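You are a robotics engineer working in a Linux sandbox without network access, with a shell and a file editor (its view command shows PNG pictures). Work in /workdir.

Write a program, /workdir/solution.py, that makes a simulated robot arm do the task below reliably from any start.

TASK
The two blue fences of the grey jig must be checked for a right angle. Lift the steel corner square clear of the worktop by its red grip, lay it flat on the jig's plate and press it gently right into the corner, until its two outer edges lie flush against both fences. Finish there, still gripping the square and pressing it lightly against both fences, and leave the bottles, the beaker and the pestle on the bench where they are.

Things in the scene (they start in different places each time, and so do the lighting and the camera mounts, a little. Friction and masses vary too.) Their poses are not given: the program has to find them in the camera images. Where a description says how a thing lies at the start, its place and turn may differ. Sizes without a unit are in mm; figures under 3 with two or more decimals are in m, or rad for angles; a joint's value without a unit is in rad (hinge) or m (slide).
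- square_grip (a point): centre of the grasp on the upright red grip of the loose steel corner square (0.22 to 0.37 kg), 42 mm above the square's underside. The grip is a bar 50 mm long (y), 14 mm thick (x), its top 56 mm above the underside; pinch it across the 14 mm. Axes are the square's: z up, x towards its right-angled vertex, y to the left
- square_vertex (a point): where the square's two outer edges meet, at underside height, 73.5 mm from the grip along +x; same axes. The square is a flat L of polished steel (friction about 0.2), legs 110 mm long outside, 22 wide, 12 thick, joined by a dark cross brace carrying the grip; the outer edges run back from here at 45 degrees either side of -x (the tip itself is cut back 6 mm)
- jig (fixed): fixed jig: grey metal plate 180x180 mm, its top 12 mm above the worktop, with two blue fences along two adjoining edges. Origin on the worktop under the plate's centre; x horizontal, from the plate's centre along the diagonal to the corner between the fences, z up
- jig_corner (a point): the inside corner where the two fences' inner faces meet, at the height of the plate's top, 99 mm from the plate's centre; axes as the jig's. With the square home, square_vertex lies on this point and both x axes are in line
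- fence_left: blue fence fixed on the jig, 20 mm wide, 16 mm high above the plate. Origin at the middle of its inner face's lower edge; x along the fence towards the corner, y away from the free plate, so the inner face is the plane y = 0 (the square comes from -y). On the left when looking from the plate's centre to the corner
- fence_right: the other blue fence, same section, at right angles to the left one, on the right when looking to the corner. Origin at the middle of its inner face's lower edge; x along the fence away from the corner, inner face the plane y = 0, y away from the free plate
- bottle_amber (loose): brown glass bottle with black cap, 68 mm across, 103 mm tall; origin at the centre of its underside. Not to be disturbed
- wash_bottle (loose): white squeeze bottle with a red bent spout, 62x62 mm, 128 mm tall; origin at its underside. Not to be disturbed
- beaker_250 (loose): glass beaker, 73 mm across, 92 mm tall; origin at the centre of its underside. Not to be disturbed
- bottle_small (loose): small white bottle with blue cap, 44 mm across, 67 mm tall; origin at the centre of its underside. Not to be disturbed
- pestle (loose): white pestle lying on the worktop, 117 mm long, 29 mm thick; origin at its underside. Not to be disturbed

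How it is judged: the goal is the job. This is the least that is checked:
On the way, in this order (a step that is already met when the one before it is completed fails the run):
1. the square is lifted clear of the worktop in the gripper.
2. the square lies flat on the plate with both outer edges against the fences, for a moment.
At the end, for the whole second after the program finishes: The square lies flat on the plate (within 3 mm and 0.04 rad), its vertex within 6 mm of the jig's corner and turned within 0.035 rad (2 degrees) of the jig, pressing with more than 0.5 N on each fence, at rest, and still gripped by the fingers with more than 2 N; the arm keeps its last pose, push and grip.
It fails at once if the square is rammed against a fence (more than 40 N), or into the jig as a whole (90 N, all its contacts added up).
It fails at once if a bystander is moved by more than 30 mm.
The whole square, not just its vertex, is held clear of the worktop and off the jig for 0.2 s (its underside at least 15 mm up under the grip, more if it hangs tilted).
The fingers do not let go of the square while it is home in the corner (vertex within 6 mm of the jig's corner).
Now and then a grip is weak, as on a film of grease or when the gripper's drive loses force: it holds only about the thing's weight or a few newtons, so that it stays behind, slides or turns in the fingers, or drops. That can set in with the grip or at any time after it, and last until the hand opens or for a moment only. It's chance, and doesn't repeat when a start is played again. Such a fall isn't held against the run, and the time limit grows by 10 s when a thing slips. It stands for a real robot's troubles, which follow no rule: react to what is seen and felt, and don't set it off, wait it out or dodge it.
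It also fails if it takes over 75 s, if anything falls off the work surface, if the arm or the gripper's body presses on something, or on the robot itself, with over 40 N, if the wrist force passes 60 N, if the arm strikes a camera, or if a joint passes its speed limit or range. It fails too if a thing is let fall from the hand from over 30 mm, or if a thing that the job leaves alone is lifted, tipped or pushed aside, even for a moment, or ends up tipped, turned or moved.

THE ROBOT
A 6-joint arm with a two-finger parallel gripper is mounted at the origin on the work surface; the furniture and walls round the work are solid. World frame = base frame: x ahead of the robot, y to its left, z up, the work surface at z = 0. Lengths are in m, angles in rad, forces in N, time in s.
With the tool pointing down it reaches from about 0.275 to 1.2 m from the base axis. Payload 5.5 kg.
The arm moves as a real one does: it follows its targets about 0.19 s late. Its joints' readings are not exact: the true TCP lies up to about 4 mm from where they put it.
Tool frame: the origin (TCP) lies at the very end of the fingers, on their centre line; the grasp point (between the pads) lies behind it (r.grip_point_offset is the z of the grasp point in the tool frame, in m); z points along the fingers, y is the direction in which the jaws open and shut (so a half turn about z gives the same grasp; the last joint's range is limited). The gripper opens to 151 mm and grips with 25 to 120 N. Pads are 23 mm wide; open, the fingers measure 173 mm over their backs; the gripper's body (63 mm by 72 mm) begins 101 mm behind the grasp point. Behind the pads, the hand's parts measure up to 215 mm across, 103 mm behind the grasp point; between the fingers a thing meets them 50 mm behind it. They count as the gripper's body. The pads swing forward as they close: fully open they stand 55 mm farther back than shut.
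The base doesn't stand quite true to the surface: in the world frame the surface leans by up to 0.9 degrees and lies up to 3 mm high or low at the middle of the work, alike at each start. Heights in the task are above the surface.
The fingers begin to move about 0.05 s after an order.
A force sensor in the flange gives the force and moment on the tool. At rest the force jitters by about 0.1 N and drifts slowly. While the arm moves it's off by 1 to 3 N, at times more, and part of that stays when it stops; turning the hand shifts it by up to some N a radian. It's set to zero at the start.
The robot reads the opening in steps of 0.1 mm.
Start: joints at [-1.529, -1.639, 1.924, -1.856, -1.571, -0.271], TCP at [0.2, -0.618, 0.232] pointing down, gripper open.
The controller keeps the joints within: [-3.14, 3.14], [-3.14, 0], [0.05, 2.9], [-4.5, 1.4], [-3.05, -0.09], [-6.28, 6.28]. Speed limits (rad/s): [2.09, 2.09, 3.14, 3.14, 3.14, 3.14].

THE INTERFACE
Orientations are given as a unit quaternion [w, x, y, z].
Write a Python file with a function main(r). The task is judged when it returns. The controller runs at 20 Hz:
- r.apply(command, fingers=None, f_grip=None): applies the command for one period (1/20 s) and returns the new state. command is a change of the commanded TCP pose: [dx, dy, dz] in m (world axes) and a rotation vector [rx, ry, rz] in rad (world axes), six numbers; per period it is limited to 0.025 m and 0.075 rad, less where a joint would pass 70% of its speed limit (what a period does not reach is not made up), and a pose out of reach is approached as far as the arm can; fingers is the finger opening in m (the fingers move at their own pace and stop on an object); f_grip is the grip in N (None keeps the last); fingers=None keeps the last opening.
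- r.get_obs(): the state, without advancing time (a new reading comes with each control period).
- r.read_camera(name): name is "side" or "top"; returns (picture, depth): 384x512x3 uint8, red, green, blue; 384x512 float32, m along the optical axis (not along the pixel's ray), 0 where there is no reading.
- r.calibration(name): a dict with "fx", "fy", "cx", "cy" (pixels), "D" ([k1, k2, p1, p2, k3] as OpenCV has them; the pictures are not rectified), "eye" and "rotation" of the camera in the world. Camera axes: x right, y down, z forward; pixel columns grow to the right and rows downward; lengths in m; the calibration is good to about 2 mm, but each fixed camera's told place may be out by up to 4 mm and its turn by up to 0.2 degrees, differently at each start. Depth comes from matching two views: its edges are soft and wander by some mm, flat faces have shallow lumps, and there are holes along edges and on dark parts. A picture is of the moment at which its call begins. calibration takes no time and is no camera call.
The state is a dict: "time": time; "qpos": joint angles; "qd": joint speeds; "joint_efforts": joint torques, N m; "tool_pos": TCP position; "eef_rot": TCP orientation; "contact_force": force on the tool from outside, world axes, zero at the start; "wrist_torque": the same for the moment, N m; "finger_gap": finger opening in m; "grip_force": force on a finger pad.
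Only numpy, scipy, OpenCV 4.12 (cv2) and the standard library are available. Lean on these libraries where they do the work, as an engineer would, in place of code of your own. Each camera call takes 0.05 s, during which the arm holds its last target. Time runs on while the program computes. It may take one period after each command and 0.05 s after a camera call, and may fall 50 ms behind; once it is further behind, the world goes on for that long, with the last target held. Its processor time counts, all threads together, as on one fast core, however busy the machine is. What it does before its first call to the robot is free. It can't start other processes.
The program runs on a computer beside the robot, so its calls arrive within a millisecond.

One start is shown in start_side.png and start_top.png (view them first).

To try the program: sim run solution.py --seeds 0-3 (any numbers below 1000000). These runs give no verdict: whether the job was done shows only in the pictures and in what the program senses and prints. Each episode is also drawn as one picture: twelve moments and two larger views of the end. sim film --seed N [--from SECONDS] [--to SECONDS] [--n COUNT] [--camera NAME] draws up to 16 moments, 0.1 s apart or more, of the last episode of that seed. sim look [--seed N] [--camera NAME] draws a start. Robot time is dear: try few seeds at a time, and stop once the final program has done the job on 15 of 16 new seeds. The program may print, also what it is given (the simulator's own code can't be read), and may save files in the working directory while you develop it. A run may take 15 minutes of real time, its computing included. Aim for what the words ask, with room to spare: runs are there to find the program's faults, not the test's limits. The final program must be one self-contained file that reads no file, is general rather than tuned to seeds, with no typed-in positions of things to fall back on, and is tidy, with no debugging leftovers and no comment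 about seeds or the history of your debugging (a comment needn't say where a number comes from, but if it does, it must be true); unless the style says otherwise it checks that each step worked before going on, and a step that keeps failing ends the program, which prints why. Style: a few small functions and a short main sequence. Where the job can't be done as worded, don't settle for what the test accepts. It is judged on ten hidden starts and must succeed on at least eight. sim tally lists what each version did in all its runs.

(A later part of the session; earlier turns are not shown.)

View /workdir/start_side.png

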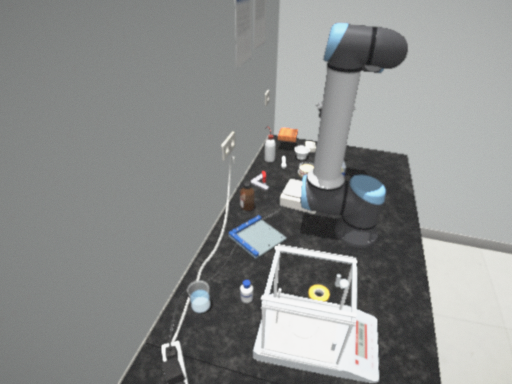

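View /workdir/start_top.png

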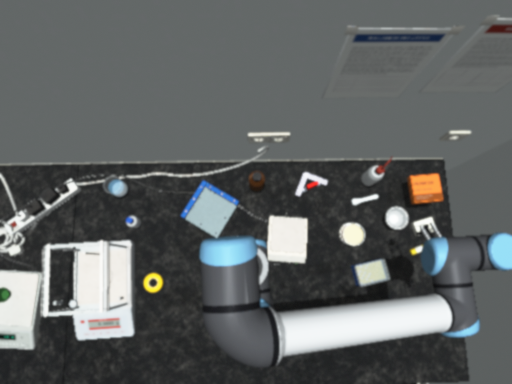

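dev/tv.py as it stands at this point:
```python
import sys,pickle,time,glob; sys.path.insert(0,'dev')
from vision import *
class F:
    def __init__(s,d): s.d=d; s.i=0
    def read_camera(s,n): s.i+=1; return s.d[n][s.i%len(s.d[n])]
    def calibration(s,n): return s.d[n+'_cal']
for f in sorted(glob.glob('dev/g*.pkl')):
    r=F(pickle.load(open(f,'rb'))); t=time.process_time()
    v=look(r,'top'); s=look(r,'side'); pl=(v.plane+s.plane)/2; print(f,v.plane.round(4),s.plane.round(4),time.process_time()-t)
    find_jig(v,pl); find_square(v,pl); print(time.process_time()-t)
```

```bash
cd /workdir; cat dev/vision.py > dev/exp1.py; cat >> dev/exp1.py <<'E'

import pickle
LOG=[]; TAG=['']; CMD=np.zeros(6)
def ap(r,c,**k):
    global CMD
    CMD=CMD+c
    o=r.apply(c,**k); LOG.append((TAG[0],CMD.copy(),o)); return o
def pose(o): return o['tool_pos'], Rotation.from_quat(o['eef_rot'],scalar_first=True)
def hold(r,n,**k):
    return [ap(r,np.zeros(6),**k) for _ in range(n)]
def move(r,p,R,speed=.25):
    p0,R0=pose(r.get_obs()); d=np.r_[p-p0,(R*R0.inv()).as_rotvec()]
    T=max(np.linalg.norm(d[:3])/speed,np.linalg.norm(d[3:])/.8,.5); n=int(T*20)+1
    for s in np.diff((1-np.cos(np.linspace(0,np.pi,n+1)))/2): ap(r,d*s)
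    hold(r,8); p0,R0=pose(r.get_obs()); print(TAG,'err',(p-p0).round(4),(R*R0.inv()).as_rotvec().round(4),r.get_obs()['time'])
def main(r):
  try:
    v=look(r,'top'); s=look(r,'side'); pl=(v.plane+s.plane)/2
    c,J=find_jig(v,pl); g,S=find_square(v,pl)
    p0,R0=pose(r.get_obs())
    H=min((Rotation.from_matrix([[0,k,0],[k,0,0],[0,0,-1]]) for k in (1,-1)),key=lambda h:(S*h*R0.inv()).magnitude())
    TAG[0]='over'; hold(r,1,fingers=.05,f_grip=60); move(r,np.r_[g[:2],.23],S*H)
    TAG[0]='down'; move(r,g-.018*UP,S*H,.15)
    TAG[0]='close'; hold(r,25,fingers=0)
    TAG[0]='lift'; move(r,g+.012*UP,S*H,.05); hold(r,6)
    TAG[0]='lift2'; move(r,np.r_[g[:2],.21],S*H,.15)
    t=c+J.apply([-.0735-.025,0,.024])
    TAG[0]='carry'; move(r,np.r_[t[:2],.21],J*H,.2)
    pics={n:[r.read_camera(n)] for n in ('top','side')}
    TAG[0]='lower'; move(r,t+.012*UP,J*H,.12); f0=np.mean([o['contact_force'] for o in hold(r,6)],0)
    TAG[0]='touch'
    for i in range(150):
        o=ap(r,np.r_[-.0002*UP,0,0,0])
        if (o['contact_force']-f0)[2]>5: break
    print('touch',o['tool_pos']-t)
    TAG[0]='rest'; hold(r,12); 
    TAG[0]='ease'
    for i in range(30):
        f=o['contact_force']-f0; o=ap(r,np.r_[UP*(f[2]-4)*.00001,0,0,0])
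    TAG[0]='slide'
    for i in range(250):
        f=J.inv().apply(o['contact_force']-f0); o=ap(r,np.r_[J.apply([(f[0]+10)*.00002,f[1]*.00002,(f[2]-4)*.00001]),0,0,0])
    print('end',J.inv().apply(o['tool_pos']-t))
  finally:
    pickle.dump((LOG,J.as_matrix(),t,pics),open('/workdir/dev/log1.pkl','wb'))
E
sim run dev/exp1.py --seeds 0
cat > dev/pl.py <<'E'
import pickle,numpy as np,sys
np.set_printoptions(suppress=True,linewidth=200,precision=2,floatmode='fixed')
L,J,t,_=pickle.load(open('dev/log1.pkl','rb')); p0=L[0][2]['tool_pos']
for i,(tag,c,o) in enumerate(L):
    if i%(1 if tag in('close','rest') else 4)==0: print(f"{o['time']:.2f} {tag:6}",(o['tool_pos']-t)@J*1e3,(p0+c[:3]-o['tool_pos'])@J*1e3,o['contact_force']@J,o['wrist_torque']@J*10,round(o['finger_gap']*1e3,1),round(o['grip_force'],1))
E
python3 dev/pl.py
```

```text
seed 0: ran (31.54 s, 0.49 s of it while the program computed)
  peaks (forces smoothed over 0.04 s; joint_speed as a share of its limit): {'wrist_N': 12.91, 'joint_speed': 0.55}
  printed:
    jig [[0.9252 0.4857 0.1065 5.8951]]
      sq 34 [ 3.0060e-01  1.2350e-01  5.1710e-01 -4.9740e-01 -2.7500e-02  1.0000e-03
      1.5452e+00]
      sq 68 [ 8.3840e-01  5.0000e-03  4.6850e-01 -2.8650e-01 -2.0000e-04  1.2000e-03
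      1.5351e+00]
    ['over'] err [0.0001 0.0002 0.    ] [0.     0.     0.0007] 2.9917
    ['down'] err [-0.0001 -0.0002 -0.0002] [-0.0001 -0.0001 -0.0007] 4.7417
    ['lift'] err [ 0.0007 -0.0008  0.001 ] [-0.0014 -0.0013 -0.    ] 6.9917
    ['lift2'] err [-0.0001  0.0001  0.0002] [ 0.0001  0.0001 -0.    ] 8.7417
    ['carry'] err [ 0.0001  0.0002 -0.0002] [ 0.0001 -0.001  -0.0007] 11.5917
    ['lower'] err [ 0.0001 -0.     -0.0002] [-0.     -0.      0.0002] 13.4417
    touch [9.55158059e-05 1.23324968e-05 5.33447512e-03]
    end [ 0.02004864 -0.00509113  0.00556621]
seed 0 drawn, picture: /workdir/pics/film_7_0.png
1 run
0.84 over   [  59.84 -778.02  197.67] [0.00 0.00 0.00] [ 0.08 -0.05 -0.13] [0.07 0.05 0.01] 150.8 0.0
1.04 over   [  60.30 -776.52  197.64] [ 3.47 11.53 -0.05] [-0.55 -0.56  0.24] [-1.34  0.59 -0.00] 126.9 0.0
1.24 over   [  65.30 -760.08  197.51] [ 9.72 32.54 -0.17] [-2.31 -1.30 -0.46] [-1.96  1.01 -0.05] 89.6 0.0
1.44 over   [  77.26 -721.46  197.36] [14.92 51.01 -0.38] [-1.54 -2.76 -0.45] [-1.83  0.93  0.05] 56.5 0.0
1.64 over   [  94.97 -664.15  197.09] [18.08 63.14 -0.57] [-3.21 -1.72  1.86] [-1.56  1.40  0.10] 50.0 0.0
1.84 over   [ 116.06 -595.35  196.66] [18.92 67.27 -0.61] [-5.56 -3.31 -0.68] [-1.49  2.05  0.32] 50.0 0.0
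2.04 over   [ 137.66 -523.82  196.16] [17.49 62.89 -0.53] [-6.04 -3.75 -0.73] [-1.29  2.14  0.36] 50.0 0.0
2.24 over   [ 156.99 -458.63  195.69] [14.02 50.47 -0.40] [-7.31 -6.61  0.22] [-1.35  2.24  0.68] 50.0 0.0
2.44 over   [ 171.72 -408.04  195.33] [ 8.82 31.56 -0.25] [-8.82 -6.44 -1.40] [-1.42  2.19  0.77] 50.0 0.0
2.64 over   [ 180.13 -378.51  195.12] [ 2.62  9.39 -0.08] [-8.35 -8.13 -0.29] [-1.43  2.17  0.89] 50.0 0.0
2.84 over   [ 182.42 -370.26  195.04] [ 0.33  1.15 -0.01] [-8.97 -9.61 -0.21] [-3.10  2.68  0.89] 50.0 0.0
3.04 down   [ 182.72 -369.23  195.03] [ 0.04  0.12 -0.68] [-8.93 -9.25 -0.21] [-3.28  2.66  0.85] 50.0 0.0
3.24 down   [ 182.94 -369.21  192.16] [  0.01   0.03 -13.75] [-8.74 -9.46  1.23] [-3.32  2.77  0.99] 50.0 0.0
3.44 down   [ 183.31 -369.35  174.33] [  0.04   0.04 -29.80] [-9.39 -9.34  1.83] [-3.29  2.94  0.99] 50.0 0.0
3.64 down   [ 183.92 -369.59  140.13] [ -0.03   0.09 -40.22] [-9.66 -9.56 -0.76] [-3.32  2.81  0.89] 50.0 0.0
3.84 down   [ 184.53 -369.80   96.14] [ -0.09   0.13 -42.11] [-8.79 -8.87  0.69] [-3.39  2.94  0.89] 50.0 0.0
4.04 down   [ 184.92 -369.91   51.74] [ -0.03   0.09 -35.07] [-9.12 -9.33  0.50] [-3.39  2.83  0.95] 50.0 0.0
4.24 down   [ 185.01 -369.89   16.37] [  0.13  -0.01 -20.62] [-8.46 -9.78  0.30] [-3.33  2.65  0.87] 50.0 0.0
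4.44 down   [ 184.94 -369.82   -2.46] [ 0.23 -0.09 -4.50] [-8.63 -9.27 -0.58] [-3.34  2.72  1.03] 50.0 0.0
4.64 down   [ 185.08 -369.88   -6.49] [ 0.09 -0.04 -0.48] [-9.05 -9.40  0.26] [-3.42  2.87  0.97] 50.0 0.0
4.79 close  [ 185.15 -369.90   -6.88] [ 0.02 -0.01 -0.08] [-9.33 -9.41  0.28] [-3.43  2.92  1.01] 50.0 0.0
4.84 close  [ 185.16 -369.91   -6.91] [ 0.01 -0.01 -0.05] [-9.33 -9.14  0.35] [-3.43  2.83  0.96] 43.6 0.0
4.89 close  [ 185.16 -369.91   -6.94] [ 0.00 -0.00 -0.03] [-9.21 -9.23  0.03] [-3.26  2.84  1.01] 35.8 0.0
4.94 close  [ 185.17 -369.91   -6.95] [ 0.00 -0.00 -0.01] [-9.21 -9.22  0.26] [-3.26  2.82  0.88] 27.6 0.0
4.99 close  [ 185.17 -369.91   -6.96] [ 0.00 -0.00 -0.01] [-9.15 -9.41  0.25] [-3.34  2.87  1.04] 19.7 0.0
5.04 close  [ 185.35 -370.00   -6.80] [-0.18  0.08 -0.17] [-17.19  -5.07  27.99] [12.87 29.35 -2.52] 12.3 35.3
5.09 close  [ 185.88 -370.24   -6.31] [-0.71  0.33 -0.66] [-9.02 -8.69  8.41] [-1.43  3.14  0.72] 10.7 60.7
5.14 close  [ 185.88 -370.25   -6.31] [-0.71  0.33 -0.66] [-9.20 -8.69  8.86] [-0.94  3.79  0.61] 10.7 60.7
5.19 close  [ 185.88 -370.24   -6.31] [-0.71  0.33 -0.66] [-9.12 -8.72  8.94] [-1.02  3.72  0.63] 10.7 60.7
5.24 close  [ 185.88 -370.25   -6.31] [-0.71  0.33 -0.66] [-9.24 -8.75  8.93] [-0.96  3.69  0.64] 10.7 60.7
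5.29 close  [ 185.88 -370.25   -6.31] [-0.71  0.33 -0.66] [-9.24 -8.74  9.10] [-1.06  3.71  0.65] 10.7 60.7
5.34 close  [ 185.88 -370.24   -6.31] [-0.71  0.33 -0.66] [-9.11 -8.79  9.07] [-1.03  3.91  0.63] 10.7 60.7
5.39 close  [ 185.88 -370.25   -6.31] [-0.71  0.33 -0.66] [-9.24 -8.75  8.97] [-0.94  3.74  0.56] 10.7 60.7
5.44 close  [ 185.88 -370.25   -6.31] [-0.71  0.33 -0.66] [-9.42 -8.72  9.09] [-0.98  3.68  0.56] 10.7 60.7
5.49 close  [ 185.88 -370.24   -6.31] [-0.71  0.33 -0.65] [-8.99 -8.69  9.11] [-1.06  3.81  0.62] 10.7 60.7
5.54 close  [ 185.88 -370.24   -6.31] [-0.71  0.33 -0.66] [-9.06 -8.83  8.74] [-1.07  3.70  0.57] 10.7 60.7
5.59 close  [ 185.88 -370.24   -6.31] [-0.71  0.33 -0.65] [-9.40 -8.80  8.78] [-1.03  3.82  0.55] 10.7 60.7
5.64 close  [ 185.88 -370.25   -6.31] [-0.71  0.33 -0.66] [-9.18 -8.68  8.92] [-1.09  3.92  0.59] 10.7 60.7
5.69 close  [ 185.88 -370.25   -6.31] [-0.71  0.33 -0.66] [-9.21 -8.83  8.91] [-1.05  3.65  0.62] 10.7 60.7
5.74 close  [ 185.88 -370.25   -6.31] [-0.71  0.33 -0.66] [-9.07 -8.61  9.00] [-1.02  3.81  0.54] 10.7 60.7
5.79 close  [ 185.88 -370.25   -6.31] [-0.71  0.33 -0.66] [-9.06 -8.87  9.14] [-1.05  3.80  0.61] 10.7 60.7
5.84 close  [ 185.88 -370.25   -6.31] [-0.71  0.33 -0.65] [-8.96 -8.76  8.99] [-0.95  3.78  0.52] 10.7 60.7
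5.89 close  [ 185.88 -370.25   -6.31] [-0.71  0.33 -0.66] [-9.37 -8.80  8.91] [-1.04  3.93  0.55] 10.7 60.7
5.94 close  [ 185.88 -370.25   -6.31] [-0.71  0.33 -0.66] [-9.23 -8.72  8.82] [-1.07  3.86  0.56] 10.7 60.7
5.99 close  [ 185.88 -370.25   -6.31] [-0.71  0.33 -0.66] [-9.25 -8.52  8.75] [-1.15  3.79  0.58] 10.7 60.7
6.04 lift   [ 185.88 -370.25   -6.31] [-0.73  0.34 -0.16] [-9.13 -8.80  9.00] [-1.08  3.75  0.57] 10.7 60.7
6.24 lift   [ 184.79 -369.76   -5.06] [-0.04 -0.05  8.97] [-9.32 -9.42 -4.27] [-3.83  2.90  1.00] 10.7 60.3
6.44 lift   [ 184.38 -369.67    5.35] [-0.17 -0.02 12.73] [-9.33 -9.09 -4.20] [-3.80  2.48  0.97] 10.7 60.3
6.64 lift   [ 184.12 -369.63   17.50] [-0.08 -0.01  4.87] [-8.94 -9.09 -2.89] [-3.76  2.63  1.01] 10.7 60.3
6.84 lift   [ 183.91 -369.57   21.59] [ 0.13 -0.08  0.78] [-9.43 -9.13 -3.93] [-3.85  2.58  0.98] 10.7 60.3
7.04 lift   [ 183.81 -369.52   22.07] [ 0.23 -0.12  0.31] [-9.51 -8.96 -3.72] [-3.85  2.61  1.02] 10.7 60.3
7.24 lift   [ 183.80 -369.52   22.12] [ 0.25 -0.13  0.25] [-9.40 -8.86 -3.83] [-3.77  2.62  1.00] 10.7 60.3
7.44 lift2  [ 183.69 -369.46   22.51] [ 0.32 -0.17  7.43] [-9.40 -9.06 -4.74] [-3.91  2.40  0.83] 10.7 60.3
7.64 lift2  [ 183.50 -369.39   33.79] [ 0.34 -0.18 26.81] [-8.98 -9.20 -5.09] [-3.83  2.35  0.84] 10.7 60.3
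7.84 lift2  [ 183.67 -369.49   64.85] [-0.07  0.01 39.70] [-8.70 -8.65 -3.85] [-3.87  2.52  0.99] 10.7 60.3
8.04 lift2  [ 183.84 -369.60  107.36] [-0.46  0.20 39.14] [-9.12 -8.70 -3.93] [-3.66  2.27  0.78] 10.7 60.3
8.24 lift2  [ 183.73 -369.56  146.83] [-0.47  0.22 25.06] [-8.92 -9.22 -2.41] [-3.96  2.58  0.98] 10.7 60.3
8.44 lift2  [ 183.47 -369.45  169.55] [-0.23  0.11  5.73] [-9.36 -9.60 -2.43] [-3.72  2.61  0.96] 10.7 60.3
8.64 lift2  [ 183.13 -369.28  174.40] [ 0.11 -0.06  0.89] [-9.08 -9.58 -3.66] [-3.87  2.60  0.87] 10.7 60.3
8.84 carry  [ 183.03 -369.19  174.92] [-0.55  1.37  0.35] [-8.95 -9.20 -3.72] [-3.90  2.51  0.87] 10.7 60.3
9.04 carry  [ 181.41 -365.98  174.94] [-4.94 10.17  0.21] [ -8.80 -10.36  -3.15] [-5.16  2.05  0.89] 10.7 60.3
9.24 carry  [ 174.94 -352.95  174.83] [-10.08  20.36   0.08] [-8.37 -8.94 -3.45] [-4.79  1.91  0.82] 10.7 60.3
9.44 carry  [ 163.13 -329.06  174.63] [-14.73  29.40  -0.06] [-8.52 -7.22 -1.86] [-4.17  2.02  0.76] 10.7 60.3
9.64 carry  [ 146.63 -295.68  174.34] [-18.47  36.49  -0.19] [-4.67 -7.12 -2.28] [-3.59  1.60  0.51] 10.7 60.3
9.84 carry  [ 126.49 -255.00  173.95] [-21.03  41.18  -0.26] [-6.24 -3.67 -2.22] [-2.46  1.54  0.31] 10.7 60.3
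10.04 carry  [ 104.02 -209.70  173.48] [-22.20  43.19  -0.27] [-4.27 -0.86 -3.56] [-1.41  1.11  0.18] 10.7 60.3
10.24 carry  [  80.63 -162.79  172.97] [-21.89  42.42  -0.23] [-4.26  0.33 -2.31] [-0.42  0.64 -0.02] 10.7 60.3
10.44 carry  [  57.85 -117.34  172.47] [-20.09  38.94  -0.16] [-0.62  1.49 -2.98] [-0.03  0.05 -0.03] 10.7 60.3
10.64 carry  [ 37.15 -76.30 172.03] [-16.91  32.93  -0.07] [ 4.72 -1.58 -3.05] [ 0.11 -0.84 -0.15] 10.7 60.3
10.84 carry  [ 19.91 -42.30 171.65] [-12.58  24.75   0.04] [ 4.87 -0.80 -4.01] [ 0.42 -1.08  0.09] 10.7 60.3
11.04 carry  [  7.29 -17.54 171.40] [-7.42 14.91  0.14] [ 6.92 -0.96 -2.54] [ 0.29 -1.46  0.01] 10.7 60.3
11.24 carry  [  0.16  -3.64 171.27] [-2.00  4.42  0.23] [ 6.53 -0.80 -3.40] [ 0.29 -1.46  0.01] 10.7 60.3
11.44 carry  [ -1.81   0.18 171.21] [-0.03  0.60  0.30] [ 7.40 -1.49 -3.70] [-0.49 -2.14 -0.02] 10.7 60.3
11.74 lower  [ -2.07   0.70 171.20] [ 0.24  0.08 -0.24] [ 7.53 -1.31 -3.27] [-0.67 -2.37  0.13] 10.7 60.3
11.94 lower  [ -1.91   0.75 168.94] [  0.23  -0.02 -10.53] [ 8.03 -0.78 -2.31] [-0.57 -2.37  0.08] 10.7 60.3
12.14 lower  [ -1.67   0.71 154.82] [  0.32  -0.09 -23.12] [ 7.79 -1.21 -2.55] [-0.76 -2.18  0.11] 10.7 60.3
12.34 lower  [ -1.17   0.66 127.95] [  0.24  -0.17 -31.42] [ 6.98 -0.44 -1.74] [-0.75 -2.24  0.13] 10.7 60.3
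12.54 lower  [-0.72  0.53 93.30] [  0.22  -0.19 -32.93] [ 7.01 -0.30 -2.06] [-0.69 -2.25  0.05] 10.7 60.3
12.74 lower  [-0.42  0.36 58.32] [  0.28  -0.13 -27.39] [ 7.20 -1.11 -2.34] [-0.49 -2.33  0.14] 10.7 60.3
12.94 lower  [-0.35  0.17 30.45] [  0.41  -0.00 -16.00] [ 7.49 -1.40 -3.38] [-0.80 -2.39  0.08] 10.7 60.3
13.14 lower  [-0.41  0.04 15.57] [ 0.50  0.12 -3.27] [ 7.64 -1.59 -3.31] [-0.80 -2.21  0.09] 10.7 60.3
13.34 lower  [-0.28  0.06 12.44] [ 0.36  0.10 -0.14] [ 6.79 -1.58 -2.71] [-0.92 -2.08  0.05] 10.7 60.3
13.54 lower  [-0.22  0.08 12.09] [0.30 0.08 0.21] [ 6.40 -1.46 -2.57] [-0.83 -2.11  0.04] 10.7 60.3
13.74 lower  [-0.21  0.08 12.06] [0.29 0.08 0.25] [ 6.76 -1.47 -2.64] [-0.85 -2.05  0.06] 10.7 60.3
13.94 touch  [-0.19  0.08 11.87] [ 0.29  0.07 -0.37] [ 6.18 -1.50 -2.55] [-0.86 -2.01  0.03] 10.7 60.3
14.14 touch  [-0.19  0.08 11.18] [ 0.30  0.07 -0.48] [ 6.61 -0.92 -2.84] [-0.66 -2.06  0.04] 10.7 60.3
14.34 touch  [-0.19  0.07 10.40] [ 0.30  0.07 -0.49] [ 6.65 -1.31 -2.56] [-0.74 -2.07  0.01] 10.7 60.3
14.54 touch  [-0.18  0.07  9.60] [ 0.30  0.07 -0.50] [ 6.97 -1.47 -2.52] [-0.86 -2.19  0.06] 10.7 60.3
14.74 touch  [-0.17  0.06  8.80] [ 0.30  0.07 -0.50] [ 7.12 -1.30 -3.10] [-0.75 -2.28  0.12] 10.7 60.3
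14.94 touch  [-0.16  0.06  8.00] [ 0.30  0.07 -0.50] [ 7.35 -1.38 -2.82] [-0.71 -2.34  0.12] 10.7 60.3
15.14 touch  [-0.15  0.06  7.20] [ 0.30  0.07 -0.50] [ 6.67 -1.28 -2.65] [-0.81 -2.23  0.02] 10.7 60.3
15.34 touch  [-0.14  0.05  6.40] [ 0.30  0.07 -0.50] [ 7.09 -1.45 -2.74] [-0.76 -2.22 -0.03] 10.7 60.3
15.54 touch  [-0.13  0.05  5.60] [ 0.30  0.07 -0.50] [ 7.09 -1.68 -2.68] [-0.94 -2.17  0.06] 10.7 60.3
15.69 rest   [0.21 0.13 5.31] [-0.03 -0.01 -0.60] [ 5.97 -1.55  5.93] [-3.62  4.91 -0.04] 10.7 61.7
15.74 rest   [0.38 0.18 5.28] [-0.20 -0.06 -0.58] [ 5.73 -1.44  8.42] [-4.01  6.59  0.03] 10.7 62.0
15.79 rest   [0.51 0.21 5.27] [-0.33 -0.10 -0.57] [ 5.25 -1.30  9.31] [-4.37  7.77  0.07] 10.7 62.2
15.84 rest   [0.59 0.24 5.26] [-0.42 -0.12 -0.56] [ 4.73 -1.57 10.06] [-4.54  8.39 -0.11] 10.7 62.3
15.89 rest   [0.64 0.26 5.26] [-0.47 -0.14 -0.56] [ 4.69 -1.66 10.57] [-4.67  8.77  0.02] 10.7 62.4
15.94 rest   [0.67 0.26 5.26] [-0.50 -0.14 -0.55] [ 4.45 -1.43 10.72] [-4.66  8.87 -0.05] 10.7 62.4
15.99 rest   [0.69 0.27 5.26] [-0.52 -0.15 -0.55] [ 4.35 -1.62 10.98] [-4.60  9.01  0.06] 10.7 62.5
16.04 rest   [0.70 0.27 5.26] [-0.53 -0.15 -0.55] [ 4.53 -1.73 11.01] [-4.76  9.16  0.10] 10.7 62.5
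16.09 rest   [0.71 0.27 5.26] [-0.54 -0.15 -0.55] [ 4.41 -1.60 11.18] [-4.68  9.08  0.05] 10.7 62.5
16.14 rest   [0.71 0.27 5.25] [-0.54 -0.15 -0.55] [ 4.40 -1.49 11.17] [-4.87  9.47 -0.03] 10.7 62.5
16.19 rest   [0.71 0.27 5.26] [-0.54 -0.16 -0.55] [ 4.46 -1.40 11.17] [-4.89  9.56  0.09] 10.7 62.5
16.24 rest   [0.71 0.27 5.25] [-0.54 -0.15 -0.55] [ 4.19 -1.69 11.34] [-4.91  9.55  0.06] 10.7 62.5
16.34 ease   [0.71 0.27 5.25] [-0.54 -0.15 -0.44] [ 4.38 -1.63 11.02] [-4.91  9.46 -0.02] 10.7 62.5
16.54 ease   [0.65 0.27 5.30] [-0.48 -0.15 -0.18] [ 7.60 -0.20  4.25] [ 0.50 -3.51  0.15] 10.7 61.5
16.74 ease   [0.47 0.21 5.34] [-0.31 -0.08 -0.15] [ 7.89 -0.29  1.76] [-0.01 -5.16  0.15] 10.7 61.1
16.94 ease   [0.40 0.18 5.34] [-0.23 -0.06 -0.16] [ 7.81 -0.51  1.22] [-0.24 -5.00  0.17] 10.7 61.0
17.14 ease   [0.39 0.18 5.34] [-0.22 -0.06 -0.16] [ 7.99 -0.26  1.30] [-0.21 -5.13  0.15] 10.7 61.0
17.34 ease   [0.39 0.18 5.34] [-0.22 -0.06 -0.17] [ 8.04 -0.38  1.36] [-0.41 -5.02  0.14] 10.7 61.0
17.54 ease   [0.39 0.18 5.34] [-0.22 -0.06 -0.17] [ 8.05 -0.52  1.56] [-0.43 -4.89  0.04] 10.7 61.0
17.74 ease   [0.39 0.18 5.34] [-0.22 -0.06 -0.17] [ 7.81 -0.58  1.39] [-0.53 -4.86  0.18] 10.7 61.0
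17.94 slide  [0.55 0.15 5.32] [ 0.50  0.04 -0.14] [ 5.84 -1.12  4.18] [-2.90  3.89  0.11] 10.7 61.4
18.14 slide  [1.19 0.23 5.34] [ 0.61 -0.00 -0.04] [ 6.12 -0.87  3.48] [-1.79  2.88  0.14] 10.7 61.4
18.34 slide  [1.87 0.25 5.35] [ 0.70  0.01 -0.01] [ 6.49 -1.42  1.83] [-1.79  1.85  0.03] 10.7 61.1
18.54 slide  [2.60 0.26 5.36] [0.75 0.00 0.00] [ 6.45 -1.16  2.01] [-1.68  1.39  0.10] 10.7 61.0
18.74 slide  [3.37 0.27 5.36] [0.76 0.02 0.01] [ 5.96 -1.32  1.29] [-1.74  1.35  0.09] 10.7 61.0
18.94 slide  [4.13 0.29 5.36] [0.76 0.02 0.00] [ 6.70 -1.31  1.21] [-1.74  1.28 -0.01] 10.7 61.0
19.14 slide  [4.92 0.31 5.36] [ 0.78 -0.00 -0.01] [ 6.34 -1.29  1.23] [-1.67  1.45  0.20] 10.7 61.0
19.34 slide  [5.72 0.32 5.36] [ 0.74  0.02 -0.02] [ 5.86 -1.10  0.98] [-1.69  1.83  0.05] 10.7 61.0
19.54 slide  [6.48 0.35 5.36] [ 0.72  0.02 -0.03] [ 6.20 -0.91  1.71] [-1.59  1.89  0.10] 10.7 61.0
19.74 slide  [7.25 0.38 5.36] [ 0.72  0.05 -0.01] [ 5.83 -0.83  2.06] [-1.66  1.86  0.06] 10.7 61.0
19.94 slide  [7.99 0.44 5.37] [0.72 0.04 0.00] [ 5.90 -0.85  1.59] [-1.75  1.64  0.05] 10.7 61.0
20.14 slide  [8.73 0.48 5.37] [0.74 0.06 0.01] [ 5.90 -0.78  1.50] [-1.58  1.58  0.14] 10.7 61.0
20.34 slide  [9.47 0.54 5.38] [0.75 0.05 0.01] [ 6.25 -1.15  1.22] [-1.78  1.36  0.07] 10.7 61.0
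20.54 slide  [10.23  0.58  5.37] [0.77 0.03 0.00] [ 6.52 -1.04  1.28] [-1.67  1.22  0.06] 10.7 61.0
20.74 slide  [11.02  0.62  5.37] [ 0.79  0.03 -0.01] [ 6.16 -0.94  1.12] [-1.67  1.50  0.04] 10.7 61.0
20.94 slide  [11.82  0.66  5.38] [ 0.75  0.02 -0.01] [ 5.89 -1.23  1.24] [-1.84  1.81  0.07] 10.7 61.0
21.14 slide  [12.60  0.69  5.38] [ 0.73  0.02 -0.01] [ 5.76 -0.89  1.65] [-1.65  1.72  0.10] 10.7 61.0
21.34 slide  [13.27  0.68  5.37] [0.76 0.06 0.04] [ 3.21 -2.16  5.01] [-6.52 11.17  1.36] 10.7 61.5
21.54 slide  [13.76  0.60  5.38] [0.71 0.04 0.22] [ 0.89 -2.98  6.53] [-10.33  19.75   3.01] 10.7 61.8
21.74 slide  [14.02  0.49  5.41] [0.81 0.04 0.35] [ 1.29 -2.64  3.71] [-9.12 18.81  3.68] 10.7 61.5
21.94 slide  [14.25  0.33  5.43] [0.96 0.11 0.40] [ 1.27 -2.80  2.86] [-10.59  18.91   3.77] 10.7 61.3
22.14 slide  [14.53  0.18  5.44] [1.03 0.12 0.46] [ 0.52 -3.42  3.16] [-12.60  22.11   4.33] 10.7 61.4
22.34 slide  [14.78  0.02  5.45] [1.07 0.12 0.51] [ 0.10 -3.46  2.74] [-13.03  23.75   4.62] 10.7 61.4
22.54 slide  [15.01 -0.17  5.46] [1.12 0.13 0.55] [ 0.05 -3.79  2.40] [-13.47  24.30   4.84] 10.7 61.3
22.74 slide  [15.23 -0.36  5.47] [1.16 0.13 0.58] [-0.13 -4.08  2.24] [-14.18  25.20   4.99] 10.7 61.3
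22.94 slide  [15.45 -0.57  5.48] [1.19 0.15 0.60] [-0.37 -3.77  2.20] [-14.44  25.58   4.92] 10.7 61.3
23.14 slide  [15.68 -0.78  5.49] [1.21 0.14 0.62] [-0.34 -4.26  2.06] [-15.11  26.24   5.00] 10.7 61.3
23.34 slide  [15.91 -1.00  5.50] [1.23 0.13 0.63] [-0.08 -4.14  1.36] [-14.73  25.10   4.83] 10.7 61.2
23.54 slide  [16.14 -1.23  5.51] [1.25 0.15 0.62] [-0.34 -4.08  1.73] [-14.92  25.44   4.88] 10.7 61.2
23.74 slide  [16.38 -1.45  5.51] [1.26 0.13 0.64] [-0.60 -4.73  1.93] [-15.80  27.12   5.08] 10.7 61.2
23.94 slide  [16.62 -1.70  5.52] [1.25 0.11 0.64] [ 0.19 -4.19  1.16] [-14.94  24.96   4.78] 10.7 61.1
24.14 slide  [16.87 -1.95  5.52] [1.28 0.13 0.62] [-0.02 -4.49  1.06] [-15.23  25.53   4.87] 10.7 61.1
24.34 slide  [17.14 -2.20  5.52] [1.29 0.12 0.63] [-0.31 -5.15  2.24] [-16.19  27.67   4.79] 10.7 61.4
24.54 slide  [17.40 -2.46  5.52] [1.27 0.10 0.66] [-0.36 -4.59  1.62] [-15.54  26.30   4.70] 10.7 61.3
24.74 slide  [17.66 -2.73  5.54] [1.27 0.13 0.64] [-0.35 -4.61  1.13] [-14.92  24.70   4.76] 10.7 61.1
24.94 slide  [17.90 -2.98  5.53] [1.27 0.14 0.64] [-0.48 -4.30  1.11] [-15.36  25.58   4.85] 10.7 61.1
25.14 slide  [18.15 -3.21  5.53] [1.25 0.13 0.63] [-0.53 -4.67  1.56] [-15.56  26.39   5.00] 10.7 61.2
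25.34 slide  [18.38 -3.46  5.54] [1.25 0.12 0.64] [-0.62 -4.31  1.12] [-15.32  25.52   4.87] 10.7 61.2
25.54 slide  [18.62 -3.70  5.53] [1.26 0.14 0.63] [-0.33 -4.38  1.50] [-15.25  25.41   4.92] 10.7 61.2
25.74 slide  [18.87 -3.94  5.53] [1.26 0.14 0.65] [-0.56 -4.33  2.31] [-15.79  26.62   4.98] 10.7 61.2
25.94 slide  [19.10 -4.17  5.54] [1.26 0.13 0.66] [-0.00 -4.48  1.35] [-15.19  24.99   4.73] 10.7 61.1
26.14 slide  [19.35 -4.42  5.55] [1.29 0.13 0.66] [ 0.31 -4.41  1.21] [-14.99  24.30   4.69] 10.7 61.1
26.34 slide  [19.61 -4.67  5.55] [1.30 0.13 0.65] [-0.30 -4.85  1.37] [-15.69  25.85   4.93] 10.7 61.1
26.54 slide  [19.86 -4.92  5.55] [1.29 0.11 0.66] [-0.46 -4.74  1.59] [-15.86  26.11   4.87] 10.7 61.1
26.74 slide  [20.02 -5.10  5.54] [1.34 0.04 0.68] [-2.10 -3.31  2.00] [-9.21 31.81  4.74] 10.7 61.3
26.94 slide  [20.05 -5.16  5.51] [1.36 0.00 0.75] [-3.78 -1.30  2.93] [-1.86 37.95  4.65] 10.7 61.5
27.14 slide  [20.06 -5.17  5.53] [1.35 0.05 0.78] [-2.88 -0.76  1.43] [ 1.19 35.57  4.74] 10.7 61.2
27.34 slide  [20.05 -5.15  5.54] [1.40 0.10 0.77] [-2.83 -0.67  1.56] [ 0.57 35.66  4.68] 10.7 61.2
27.54 slide  [20.04 -5.11  5.54] [1.42 0.10 0.80] [-3.95 -1.15  2.76] [-1.15 39.99  4.70] 10.7 61.5
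27.74 slide  [20.03 -5.10  5.54] [1.39 0.11 0.83] [-3.20 -1.32  1.36] [-1.46 37.08  4.74] 10.7 61.2
27.94 slide  [20.03 -5.10  5.55] [1.44 0.12 0.80] [-2.77 -1.44  0.87] [-1.64 35.43  4.77] 10.7 61.1
28.14 slide  [20.04 -5.10  5.55] [1.44 0.12 0.81] [-3.87 -1.50  2.13] [-2.83 38.84  4.78] 10.7 61.4
28.34 slide  [20.04 -5.10  5.56] [1.41 0.11 0.84] [-3.44 -1.33  1.53] [-2.23 37.29  4.70] 10.7 61.3
28.54 slide  [20.04 -5.10  5.56] [1.45 0.12 0.82] [-2.50 -1.22  0.51] [-1.53 35.19  4.74] 10.7 61.1
28.74 slide  [20.05 -5.10  5.56] [1.46 0.12 0.81] [-3.91 -1.64  2.21] [-2.80 39.20  4.82] 10.7 61.4
28.94 slide  [20.05 -5.10  5.56] [1.42 0.12 0.85] [-3.42 -1.32  1.78] [-2.47 37.97  4.76] 10.7 61.4
29.14 slide  [20.04 -5.09  5.56] [1.46 0.13 0.83] [-2.72 -1.22  0.75] [-1.75 35.74  4.71] 10.7 61.1
29.34 slide  [20.05 -5.09  5.56] [1.47 0.13 0.82] [-3.77 -1.39  2.03] [-2.82 38.85  4.81] 10.7 61.3
29.54 slide  [20.05 -5.09  5.56] [1.43 0.12 0.85] [-3.78 -1.40  1.76] [-2.83 38.64  4.76] 10.7 61.4
29.74 slide  [20.04 -5.09  5.57] [1.45 0.13 0.83] [-2.73 -1.06  0.63] [-2.02 35.70  4.92] 10.7 61.1
29.94 slide  [20.05 -5.09  5.56] [1.47 0.14 0.82] [-3.70 -1.47  1.70] [-3.08 38.63  4.78] 10.7 61.3
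30.14 slide  [20.05 -5.09  5.56] [1.44 0.12 0.85] [-3.78 -1.53  1.94] [-3.25 39.11  4.78] 10.7 61.4
```

View /workdir/pics/film_7_0.png

```bash
cd /workdir; cat > solution.py <<'E'
"""Lift the corner square, lay it on the jig's plate and press it flush into the corner.

The cameras give rough poses; touch does the rest. A square that slips is set down,
found again and gripped anew.
"""
from types import SimpleNamespace

import cv2
import numpy as np
from scipy.ndimage import map_coordinates
from scipy.optimize import least_squares, minimize
from scipy.spatial.distance import cdist
from scipy.spatial.transform import Rotation

UP = np.array([0.0, 0.0, 1.0])
RATE = 20
ATTEMPTS = 4

GRIP_HEIGHT, GRIP_TO_VERTEX = 0.042, 0.0735
LEG_LENGTH, LEG_WIDTH, LEG_THICKNESS = 0.110, 0.022, 0.012
PLATE_HEIGHT, FENCE_LENGTH, FENCE_WIDTH, FENCE_HEIGHT = 0.012, 0.180, 0.020, 0.016

OPENING, GRIP_FORCE = 0.05, 60.0
SENSOR_TO_UNDERSIDE = 0.31  # from the force sensor down to the held square's underside
TRAVEL_HEIGHT = 0.23        # of the empty hand
SWEEP_RADIUS = 0.095        # of the carried square, with a margin
CLEARANCE = 0.04            # under the carried square, which may have slid down
STANDOFF = 0.032            # from the corner, where the square is laid down
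SLIP_LIMIT = 0.007          # error in height that counts as a slip

# Force control in the jig's axes: wanted wrench, and motion per period and unit of error.
LEVEL = np.array([0, 0, 8, 0, -0.16, 0]), np.array([2e-5, 2e-5, 8e-6, 2e-3, 2e-3, 0])
PRESS = np.array([-10, 0, 4, 0, 0, 0]), np.array([3e-5, 3e-5, 8e-6, 0, 0, 3e-3])
WRENCH_TOLERANCE = np.array([0.7, 0.7, 1.0, 0.12, 0.12, 0.04])


class StepFailed(Exception):
    """A step did not work; the hand may be opened without letting the square fall."""


# ---------------------------------------------------------------- seeing

def look(r, name):
    """Average a few frames into a picture, a point cloud and heights above the worktop."""
    pictures, depths = map(np.array, zip(*[r.read_camera(name) for _ in range(3)]))
    cal = r.calibration(name)
    view = SimpleNamespace(
        rgb=pictures.mean(0), eye=np.array(cal["eye"]), D=np.array(cal["D"]),
        R=Rotation.from_quat(cal["rotation"], scalar_first=True).as_matrix(),
        K=np.array([[cal["fx"], 0, cal["cx"]], [0, cal["fy"], cal["cy"]], [0, 0, 1]]))
    readings = (depths > 0).sum(0)
    depth = depths.sum(0) / np.where(readings > 0, readings, np.nan)
    pixels = np.indices(depth.shape, float)[::-1].reshape(2, -1).T
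    rays = cv2.undistortPoints(pixels[:, None], view.K, view.D).reshape(*depth.shape, 2)
    view.rays = np.dstack([rays, np.ones_like(depth)]) @ view.R.T
    view.cloud = view.eye + view.rays * depth[..., None]
    x, y, z = view.cloud.transpose(2, 0, 1)
    bench = view.cloud[(abs(z) < 0.03) & (view.rgb.max(2) < 110) & (np.hypot(x, y) < 0.85)][::10]
    view.plane = least_squares(lambda plane: above(plane, bench, 0)[:, 2] - bench[:, 2],
                               np.zeros(3), loss="cauchy", f_scale=0.003).x
    view.height = z - above(view.plane, view.cloud, 0)[..., 2]
    return view


def above(plane, place, height):
    """The point(s) at a height above the worktop, whose plane is z = a x + b y + c."""
    xy = np.asarray(place)[..., :2]
    return np.concatenate([xy, (xy @ plane[:2] + plane[2] + height)[..., None]], -1)


def flat_axes(plane, yaw):
    """Axes that lie flat on the worktop, x at the given heading."""
    return Rotation.from_rotvec([plane[1], -plane[0], 0]) * Rotation.from_rotvec(yaw * UP)


def blobs(mask, smallest, largest):
    """Masks of the connected regions whose area, in pixels, is in the given range."""
    _, labels, stats, _ = cv2.connectedComponentsWithStats(mask.astype(np.uint8))
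    return [labels == i for i, area in enumerate(stats[:, 4]) if i and smallest < area < largest]


def footprint(view, plane, blob, height):
    """World x, y of a blob's pixels, given its height above the worktop."""
    rays = view.rays[blob]
    drop = above(plane, view.eye, height)[2] - view.eye[2]
    return view.eye[:2] + rays[:, :2] * (drop / (rays[:, 2] - rays[:, :2] @ plane[:2]))[:, None]


def l_template(tip, length, width):
    """Points on and round an L whose outer corner is at x = tip, valued +1 inside, -1 outside."""
    grid = np.mgrid[-0.012:length + 0.012:0.003, -0.012:length + 0.012:0.003].reshape(2, -1)
    inside = np.min([grid.min(0), width - grid.min(0), length - grid.max(0)], 0)
    near = inside > -0.011
    a, b = grid[:, near] / np.sqrt(2)
    return np.c_[tip - a - b, a - b], np.tanh(inside[near] / 0.004)


def fit_template(view, plane, images, template, xy, height):
    """Best (score, x, y, yaw) of a template near xy, by its correlation with the images."""
    points, values = template

    def cost(placing):
        c, s = np.cos(placing[2]), np.sin(placing[2])
        world = above(plane, points @ [[c, s], [-s, c]] + placing[:2], height)
        uv, _ = cv2.projectPoints((world - view.eye) @ view.R, np.zeros(3), np.zeros(3),
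                                  view.K, view.D)
        seen = [map_coordinates(image, uv[:, 0].T[::-1], order=1) for image in images]
        return -np.nan_to_num(np.corrcoef([values, *seen])[0, 1:]).mean()

    start = min((np.r_[xy, yaw] for yaw in np.radians(np.arange(0, 360, 8))), key=cost)
    simplex = start + np.vstack([np.zeros(3), np.diag([0.004, 0.004, 0.06])])
    fit = minimize(cost, start, method="Nelder-Mead",
                   options={"initial_simplex": simplex, "xatol": 2e-4})
    return -fit.fun, *fit.x


def find_jig(view, plane):
    """The jig's inside corner and axes, from the blue L of its fences."""
    red, _, blue = view.rgb.transpose(2, 0, 1)
    blueness = np.clip((blue - red) / (blue + 30), 0, 0.6)
    height = PLATE_HEIGHT + 0.75 * FENCE_HEIGHT
    to_corner = 0.046  # from the centroid of the fences
    template = l_template(to_corner + FENCE_WIDTH * np.sqrt(2), FENCE_LENGTH, FENCE_WIDTH)
    fits = [fit_template(view, plane, [blueness], template,
                         footprint(view, plane, blob, height).mean(0), height)
            for blob in blobs((blueness > 0.35) & ~(view.height > 0.06), 150, 900)]
    score, x, y, yaw = max(fits, default=(0, 0, 0, 0))
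    if score < 0.7:
        raise StepFailed("the jig's fences were not found")
    axes = flat_axes(plane, yaw)
    return above(plane, (x, y), PLATE_HEIGHT) + axes.apply([to_corner, 0, 0]), axes


def find_square(view, plane):
    """The square's grasp point, from its red grip, and its axes, from its bright, raised legs."""
    red, green, blue = view.rgb.transpose(2, 0, 1)
    brightness, heights = np.minimum(red, green), np.nan_to_num(view.height)
    template = l_template(GRIP_TO_VERTEX, LEG_LENGTH, LEG_WIDTH)
    fits = []
    for blob in blobs((red > 70) & (red > 2.0 * np.maximum(green, blue)), 25, 200):
        level = np.percentile(heights[blob], 90) - 0.05  # of what the square stands on
        level = level if level > PLATE_HEIGHT / 2 else 0.0
        bar = footprint(view, plane, blob, level + GRIP_HEIGHT)
        width, length = np.sqrt(12 * np.linalg.eigvalsh(np.cov(bar.T)))
        if level < 0.11 and width < 0.032 and 0.036 < length < 0.07:
            score, _, _, yaw = fit_template(view, plane, [brightness, heights], template,
                                            bar.mean(0), level + LEG_THICKNESS)
            fits.append((score, *bar.mean(0), yaw, level))
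    score, x, y, yaw, level = max(fits, default=(0, 0, 0, 0, 0))
    if score < 0.3:
        raise StepFailed("the square was not found standing upright")
    return above(plane, (x, y), level + GRIP_HEIGHT), flat_axes(plane, yaw)


def curve(start, via, end, s):
    """Points at the fractions s of a quadratic Bezier curve."""
    return np.outer((1 - s) ** 2, start) + np.outer(2 * s * (1 - s), via) + np.outer(s ** 2, end)


def plan_carry(view, start, end):
    """The bend that keeps the square most clear of tall things, and the height it must clear."""
    standing = (view.height > 0.03) & (view.height < 0.2)
    places, heights = view.cloud[standing][::2, :2], view.height[standing][::2]
    a, b = start[:2], end[:2]
    routes = []
    for bend in np.linspace(-0.4, 0.4, 17):
        via = (a + b) / 2 + bend * np.array([a[1] - b[1], b[0] - a[0]])
        path = curve(a, via, b, np.linspace(0, 1, 25))
        beneath = ((cdist(path, places) < SWEEP_RADIUS) * heights).max(1)
        cramped = np.linalg.norm(path, axis=1).min() < 0.32
        routes.append((cramped, np.mean(beneath ** 2) + 0.005 * bend ** 2, via, beneath.max()))
    return min(routes, key=lambda route: route[:2])[2:]


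# ---------------------------------------------------------------- moving and feeling

def pose(r):
    state = r.get_obs()
    return np.array(state["tool_pos"]), Rotation.from_quat(state["eef_rot"], scalar_first=True)


def shift(r, offset):
    return r.apply(np.r_[offset, 0, 0, 0])


def wait(r, seconds, **hand):
    return [r.apply(np.zeros(6), **hand) for _ in range(round(seconds * RATE))]


def wrench(state):
    return np.r_[state["contact_force"], state["wrist_torque"]]


def tare(r):
    """The force sensor's reading at rest."""
    return np.mean([wrench(state) for state in wait(r, 0.4)], 0)


def require_square(r):
    if r.get_obs()["finger_gap"] < 0.006:
        raise StepFailed("the square is not between the fingers")


def grip_is_firm(r):
    state = r.get_obs()
    return 0.006 < state["finger_gap"] < 0.018 and state["grip_force"] > GRIP_FORCE / 2


def move(r, goal, turn_to=None, speed=0.15, via=None):
    """Move the TCP smoothly, bending towards via; back off if it comes down on something."""
    start, axes = pose(r)
    turn = np.zeros(3) if turn_to is None else (turn_to * axes.inv()).as_rotvec()
    via = (start + goal) / 2 if via is None else np.r_[via[:2], goal[2]]
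    length = np.linalg.norm(via - start) + np.linalg.norm(goal - via)
    periods = round(RATE * max(length / speed, np.linalg.norm(turn) / 0.8, 0.6))
    s = (1 - np.cos(np.linspace(0, np.pi, periods + 1))) / 2
    path = curve(start, via, goal, s)
    free = r.get_obs()["contact_force"][2]
    for target, offset, share in zip(path[1:], np.diff(path, axis=0), np.diff(s)):
        state = r.apply(np.r_[offset, share * turn])
        if goal[2] < start[2] - 0.01 and state["contact_force"][2] - free > 12:
            shift(r, state["tool_pos"] - target + 0.001 * UP)
            raise StepFailed("the hand came down on something")
    wait(r, 0.35)
    if np.linalg.norm(pose(r)[0] - goal) > 0.01:
        raise StepFailed("the arm did not reach its goal")


def touch_down(r, expected_z, zero):
    """Lower the square until it is borne, or must be; slowly where contact is expected."""
    while (height := pose(r)[0][2] - expected_z) > -SLIP_LIMIT:
        require_square(r)
        step = (0.012 if height > SLIP_LIMIT + 0.002 else 0.004) / RATE
        if (wrench(shift(r, -step * UP)) - zero)[2] > 4:
            shift(r, 2 * step * UP)  # cancels the lead of the target over the arm
            return


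def comply(r, axes, zero, control, seconds):
    """Give way to the contacts until the wanted wrench is steady. False if the grip gives first."""
    wanted, gains = control
    lowest = pose(r)[0][2] - SLIP_LIMIT
    errors = []
    while len(errors) < seconds * RATE and grip_is_firm(r) and pose(r)[0][2] > lowest:
        force, moment = axes.inv().apply((wrench(r.get_obs()) - zero).reshape(2, 3))
        errors.append(np.r_[force, moment + np.cross(SENSOR_TO_UNDERSIDE * UP, force)] - wanted)
        r.apply(axes.apply((gains * errors[-1]).reshape(2, 3)).ravel())
        if len(errors) >= 20:
            recent = np.reshape(errors[-20:], (2, 10, 6)).mean(1)
            if np.all((abs(recent) < WRENCH_TOLERANCE) | (gains == 0)):
                return True
    return False


# ---------------------------------------------------------------- the steps

def pick(r, grasp, axes):
    """Grip the square and lift it clear. Returns the tool's axes in the square's."""
    jaws = [Rotation.from_matrix([[0, k, 0], [k, 0, 0], [0, 0, -1]]) for k in (1, -1)]
    hand = min(jaws, key=lambda h: (axes * h * pose(r)[1].inv()).magnitude())
    tcp = grasp + axes.apply(r.grip_point_offset * UP)
    wait(r, 0.05, fingers=OPENING, f_grip=GRIP_FORCE)
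    move(r, np.r_[tcp[:2], TRAVEL_HEIGHT], axes * hand, speed=0.3)
    move(r, tcp + CLEARANCE * UP, axes * hand)
    move(r, tcp, axes * hand, speed=0.04)
    for opening in np.linspace(OPENING, 0, 18):
        wait(r, 0.05, fingers=opening)
    wait(r, 0.3)
    if not grip_is_firm(r):
        raise StepFailed("the fingers did not get a firm hold of the grip")
    move(r, tcp + CLEARANCE * UP, speed=0.05)
    require_square(r)
    if not grip_is_firm(r):
        touch_down(r, tcp[2], tare(r))
        raise StepFailed("the grip weakened during the lift")
    return hand


def carry(r, view, plane, landing, tool_axes):
    """Take the square over the things on the bench to just above its landing place."""
    start = pose(r)[0]
    via, obstacle = plan_carry(view, start, landing)
    hang = GRIP_HEIGHT + r.grip_point_offset
    z = max(above(plane, landing, obstacle + CLEARANCE + hang)[2], start[2])
    move(r, np.r_[start[:2], z])
    require_square(r)
    move(r, np.r_[landing[:2], z], tool_axes, speed=0.25, via=via)
    require_square(r)
    move(r, landing + CLEARANCE * UP, tool_axes, speed=0.08)


def lay_flat(r, landing, jig_axes, tool_axes):
    """Set the square down on the plate and level it. Returns the force sensor's zero."""
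    zero = tare(r)
    touch_down(r, landing[2], zero)
    level = comply(r, jig_axes, zero, LEVEL, seconds=5)
    position, axes = pose(r)
    tilt = (axes * tool_axes.inv()).magnitude()
    if not level or abs(position[2] - landing[2]) > SLIP_LIMIT or tilt > 0.05:
        raise StepFailed("the square slipped in the fingers or does not lie flat on the plate")
    return zero


def press_home(r, jig_axes, tool_axes, zero):
    """Slide the square into the corner, free to drift and turn until both edges bear.

    One fence alone cannot stop a push along the diagonal, and the moment about the
    vertical vanishes only when the edges are flush.
    """
    laid, laid_axes = pose(r)
    seated = comply(r, jig_axes, zero, PRESS, seconds=22)
    push = -jig_axes.inv().apply((tare(r) - zero)[:3])
    on_fences = (push[0] + np.array([1, -1]) * push[1]) / np.sqrt(2)
    position, axes = pose(r)
    travel = jig_axes.inv().apply(position - laid)
    if (seated and grip_is_firm(r) and on_fences.min() > 3 and abs(travel[0] - STANDOFF) < 0.02
            and abs(travel[2]) < 0.003 and (axes * tool_axes.inv()).magnitude() < 0.06):
        return on_fences
    # The fingers may open only away from the corner.
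    move(r, np.r_[laid[:2], position[2] + 0.001], laid_axes, speed=0.03)
    raise StepFailed("the square slipped or did not seat against both fences")


def withdraw(r, lookout):
    """Let go and move the arm out of the top camera's view, swinging wide of its base."""
    wait(r, 0.6, fingers=OPENING)
    here = pose(r)[0]
    move(r, np.r_[here[:2], TRAVEL_HEIGHT])
    middle = (here + lookout)[:2] / 2
    move(r, lookout, speed=0.35, via=middle * max(1, 0.5 / np.linalg.norm(middle)))


def do_job(r):
    lookout = pose(r)[0]
    jig = None
    for attempt in range(1, ATTEMPTS + 1):
        try:
            view = look(r, "top")
            plane = (view.plane + look(r, "side").plane) / 2
            corner, jig_axes = jig = jig or find_jig(view, plane)
            landing = corner + jig_axes.apply(
                [-GRIP_TO_VERTEX - STANDOFF, 0, GRIP_HEIGHT + r.grip_point_offset])
            tool_axes = jig_axes * pick(r, *find_square(view, plane))
            carry(r, view, plane, landing, tool_axes)
            zero = lay_flat(r, landing, jig_axes, tool_axes)
            return press_home(r, jig_axes, tool_axes, zero)
        except StepFailed as why:
            print(f"Attempt {attempt} failed at {r.get_obs()['time']:.1f} s: {why}.")
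            withdraw(r, lookout)
    raise StepFailed(f"none of {ATTEMPTS} attempts worked")


def main(r):
    try:
        left, right = do_job(r)
        print(f"The square is home, pressing with {left:.1f} N and {right:.1f} N on the fences.")
    except StepFailed as why:
        print(f"Stopped: {why}.")
E
cat > dev/wrap.py <<'E'

# ---- development logging
import pickle, os, time as _t
_main=main; _LOG=[]; _TAG=['']; _INFO={}
class _P:
    def __init__(s,r): s.r=r; s.grip_point_offset=r.grip_point_offset; s.pics=[]
    def apply(s,c,**k):
        if 'INJECT' in globals(): c,k=INJECT(s.r,_TAG[0],c,k)
        o=s.r.apply(c,**k); _LOG.append((_TAG[0],np.array(c),o)); return o
    def get_obs(s): return s.r.get_obs()
    def read_camera(s,n): p=s.r.read_camera(n); s.pics.append((n,p)); return p
    def calibration(s,n): return s.r.calibration(n)
def _tag(n):
    f=globals()[n]
    def g(*a,**k):
        old=_TAG[0]; _TAG[0]=n; i=len(_LOG)
        try: out=f(*a,**k)
        finally: _TAG[0]=old
        if n=='find_jig': _INFO['jig']=(out[0],out[1].as_matrix())
        if n in('find_jig','find_square'): print(n,out[0].round(4),round(np.degrees(out[1].as_euler('xyz')[2]),1))
        if n=='plan_carry': print(n,np.round(out[0],3),round(out[1],3))
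        if n in('touch_down','comply'):
            o=_LOG[-1][2]; c,J=_INFO['jig']; e=(Rotation.from_matrix(J).inv()*Rotation.from_quat(o['eef_rot'],scalar_first=True)).as_matrix()
            F=np.array([l[2]['contact_force'] for l in _LOG[i:]] or [np.zeros(3)])-a[2][:3]
            print(n,out,f"t={o['time']:.1f} dur={(len(_LOG)-i)/20:.1f}",'pos',(((o['tool_pos']-c)@J-[-.0735,0,.024])*1e3).round(1),'tilt',e[:2,2].round(4),'yaw',round(np.degrees(np.arctan(e[1,1]/e[0,1])),2),'peak',abs(F@J).max(0).round(1),'grip',round(o['grip_force'],1),round(o['finger_gap']*1e3,1))
        return out
    globals()[n]=g
for _n in 'find_jig find_square plan_carry pick carry touch_down comply lay_flat press_home withdraw'.split(): _tag(_n)
def main(r):
    p=_P(r)
    try: _main(p)
    finally:
        key=int(r.calibration('top')['eye'][0]*1e6)
        pickle.dump((_LOG,_INFO,p.pics,{n:r.calibration(n) for n in('top','side')}),open(f'/workdir/dev/run_{key}.pkl','wb')); print('log',key)
E
cat > dev/tv.py <<'E'
import sys,pickle,time,glob; sys.path.insert(0,'.')
from solution import *
class F:
    def __init__(s,d): s.d=d; s.i=0
    def read_camera(s,n): s.i+=1; return s.d[n][s.i%len(s.d[n])]
    def calibration(s,n): return s.d[n+'_cal']
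for f in sorted(glob.glob('dev/g*.pkl')):
    r=F(pickle.load(open(f,'rb'))); t=time.process_time()
    v=look(r,'top'); s=look(r,'side'); pl=(v.plane+s.plane)/2
    c,J=find_jig(v,pl); g,S=find_square(v,pl); l=c+J.apply([-.1055,0,0]); print(g.round(3),l.round(3),plan_carry(v,g,l),time.process_time()-t)
E
OMP_NUM_THREADS=1 python3 dev/tv.py
```

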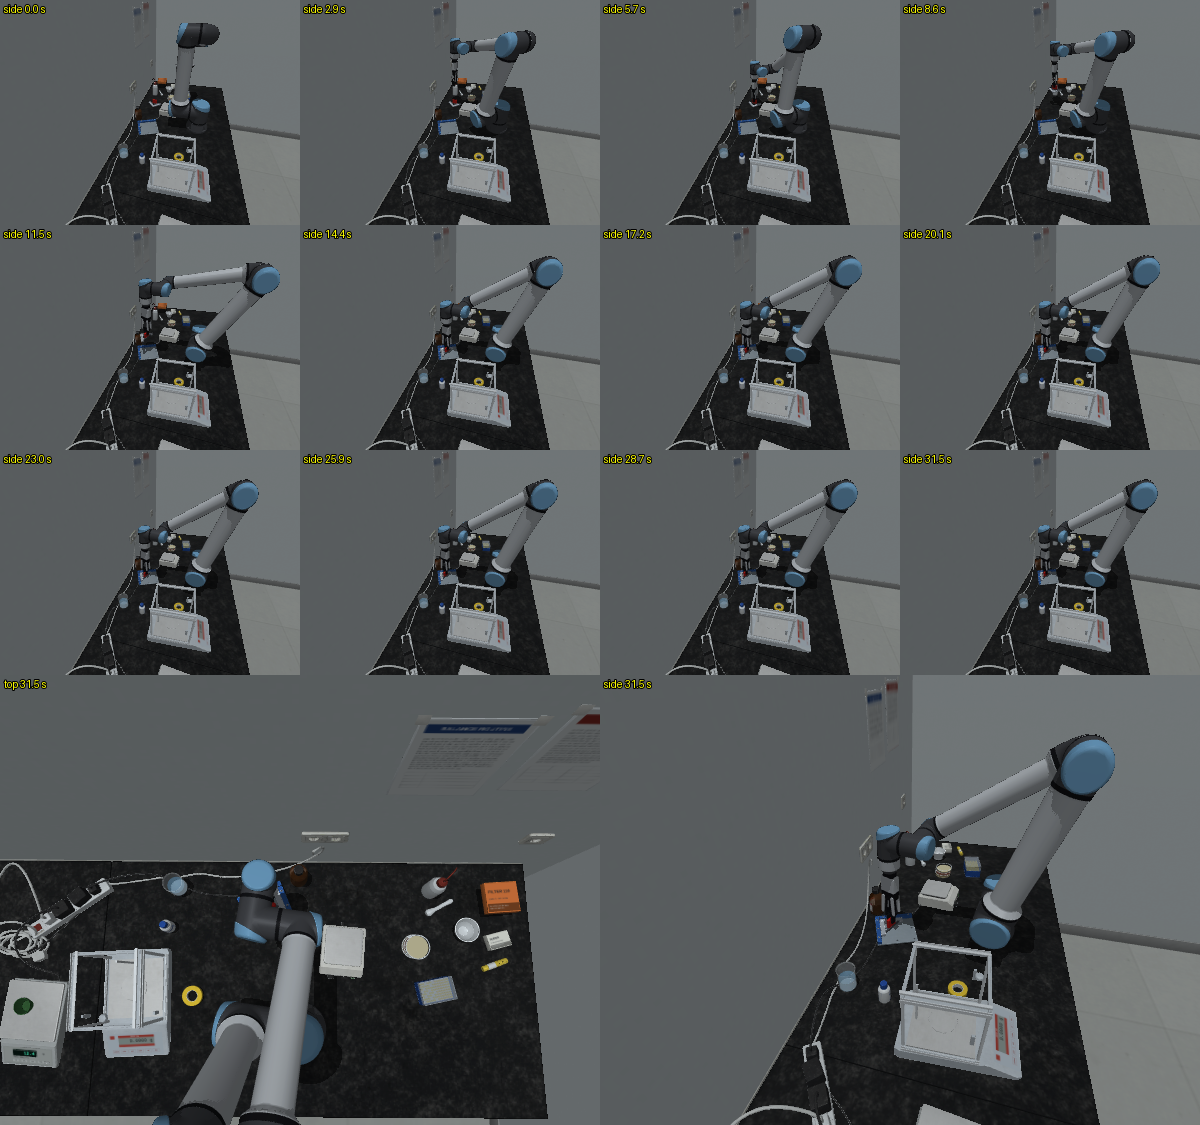

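```text
[ 0.47  -0.288  0.041] [0.431 0.129 0.015] (array([ 0.42928204, -0.08130038]), np.float64(0.08040466220121921)) 0.5572496330000001
[ 0.495 -0.193  0.04 ] [0.395 0.274 0.016] (array([0.39830614, 0.03058706]), np.float64(0.14462243907201483)) 0.3882127550000001
[ 0.425 -0.368  0.042] [0.351 0.221 0.015] (array([ 0.47607706, -0.06240907]), np.float64(0.17724644481184482)) 0.26804928699999997
[ 0.493 -0.204  0.041] [0.403 0.18  0.015] (array([ 0.35181623, -0.03451387]), np.float64(0.09997708038196303)) 0.264805097
[ 0.496 -0.387  0.034] [0.413 0.188 0.01 ] (array([ 0.39695416, -0.10765977]), np.float64(0.08632719839158953)) 0.293071603
[ 0.471 -0.346  0.037] [0.397 0.134 0.012] (array([ 0.43367317, -0.10599202]), np.float64(0.09944913601956994)) 0.2759232970000003
```

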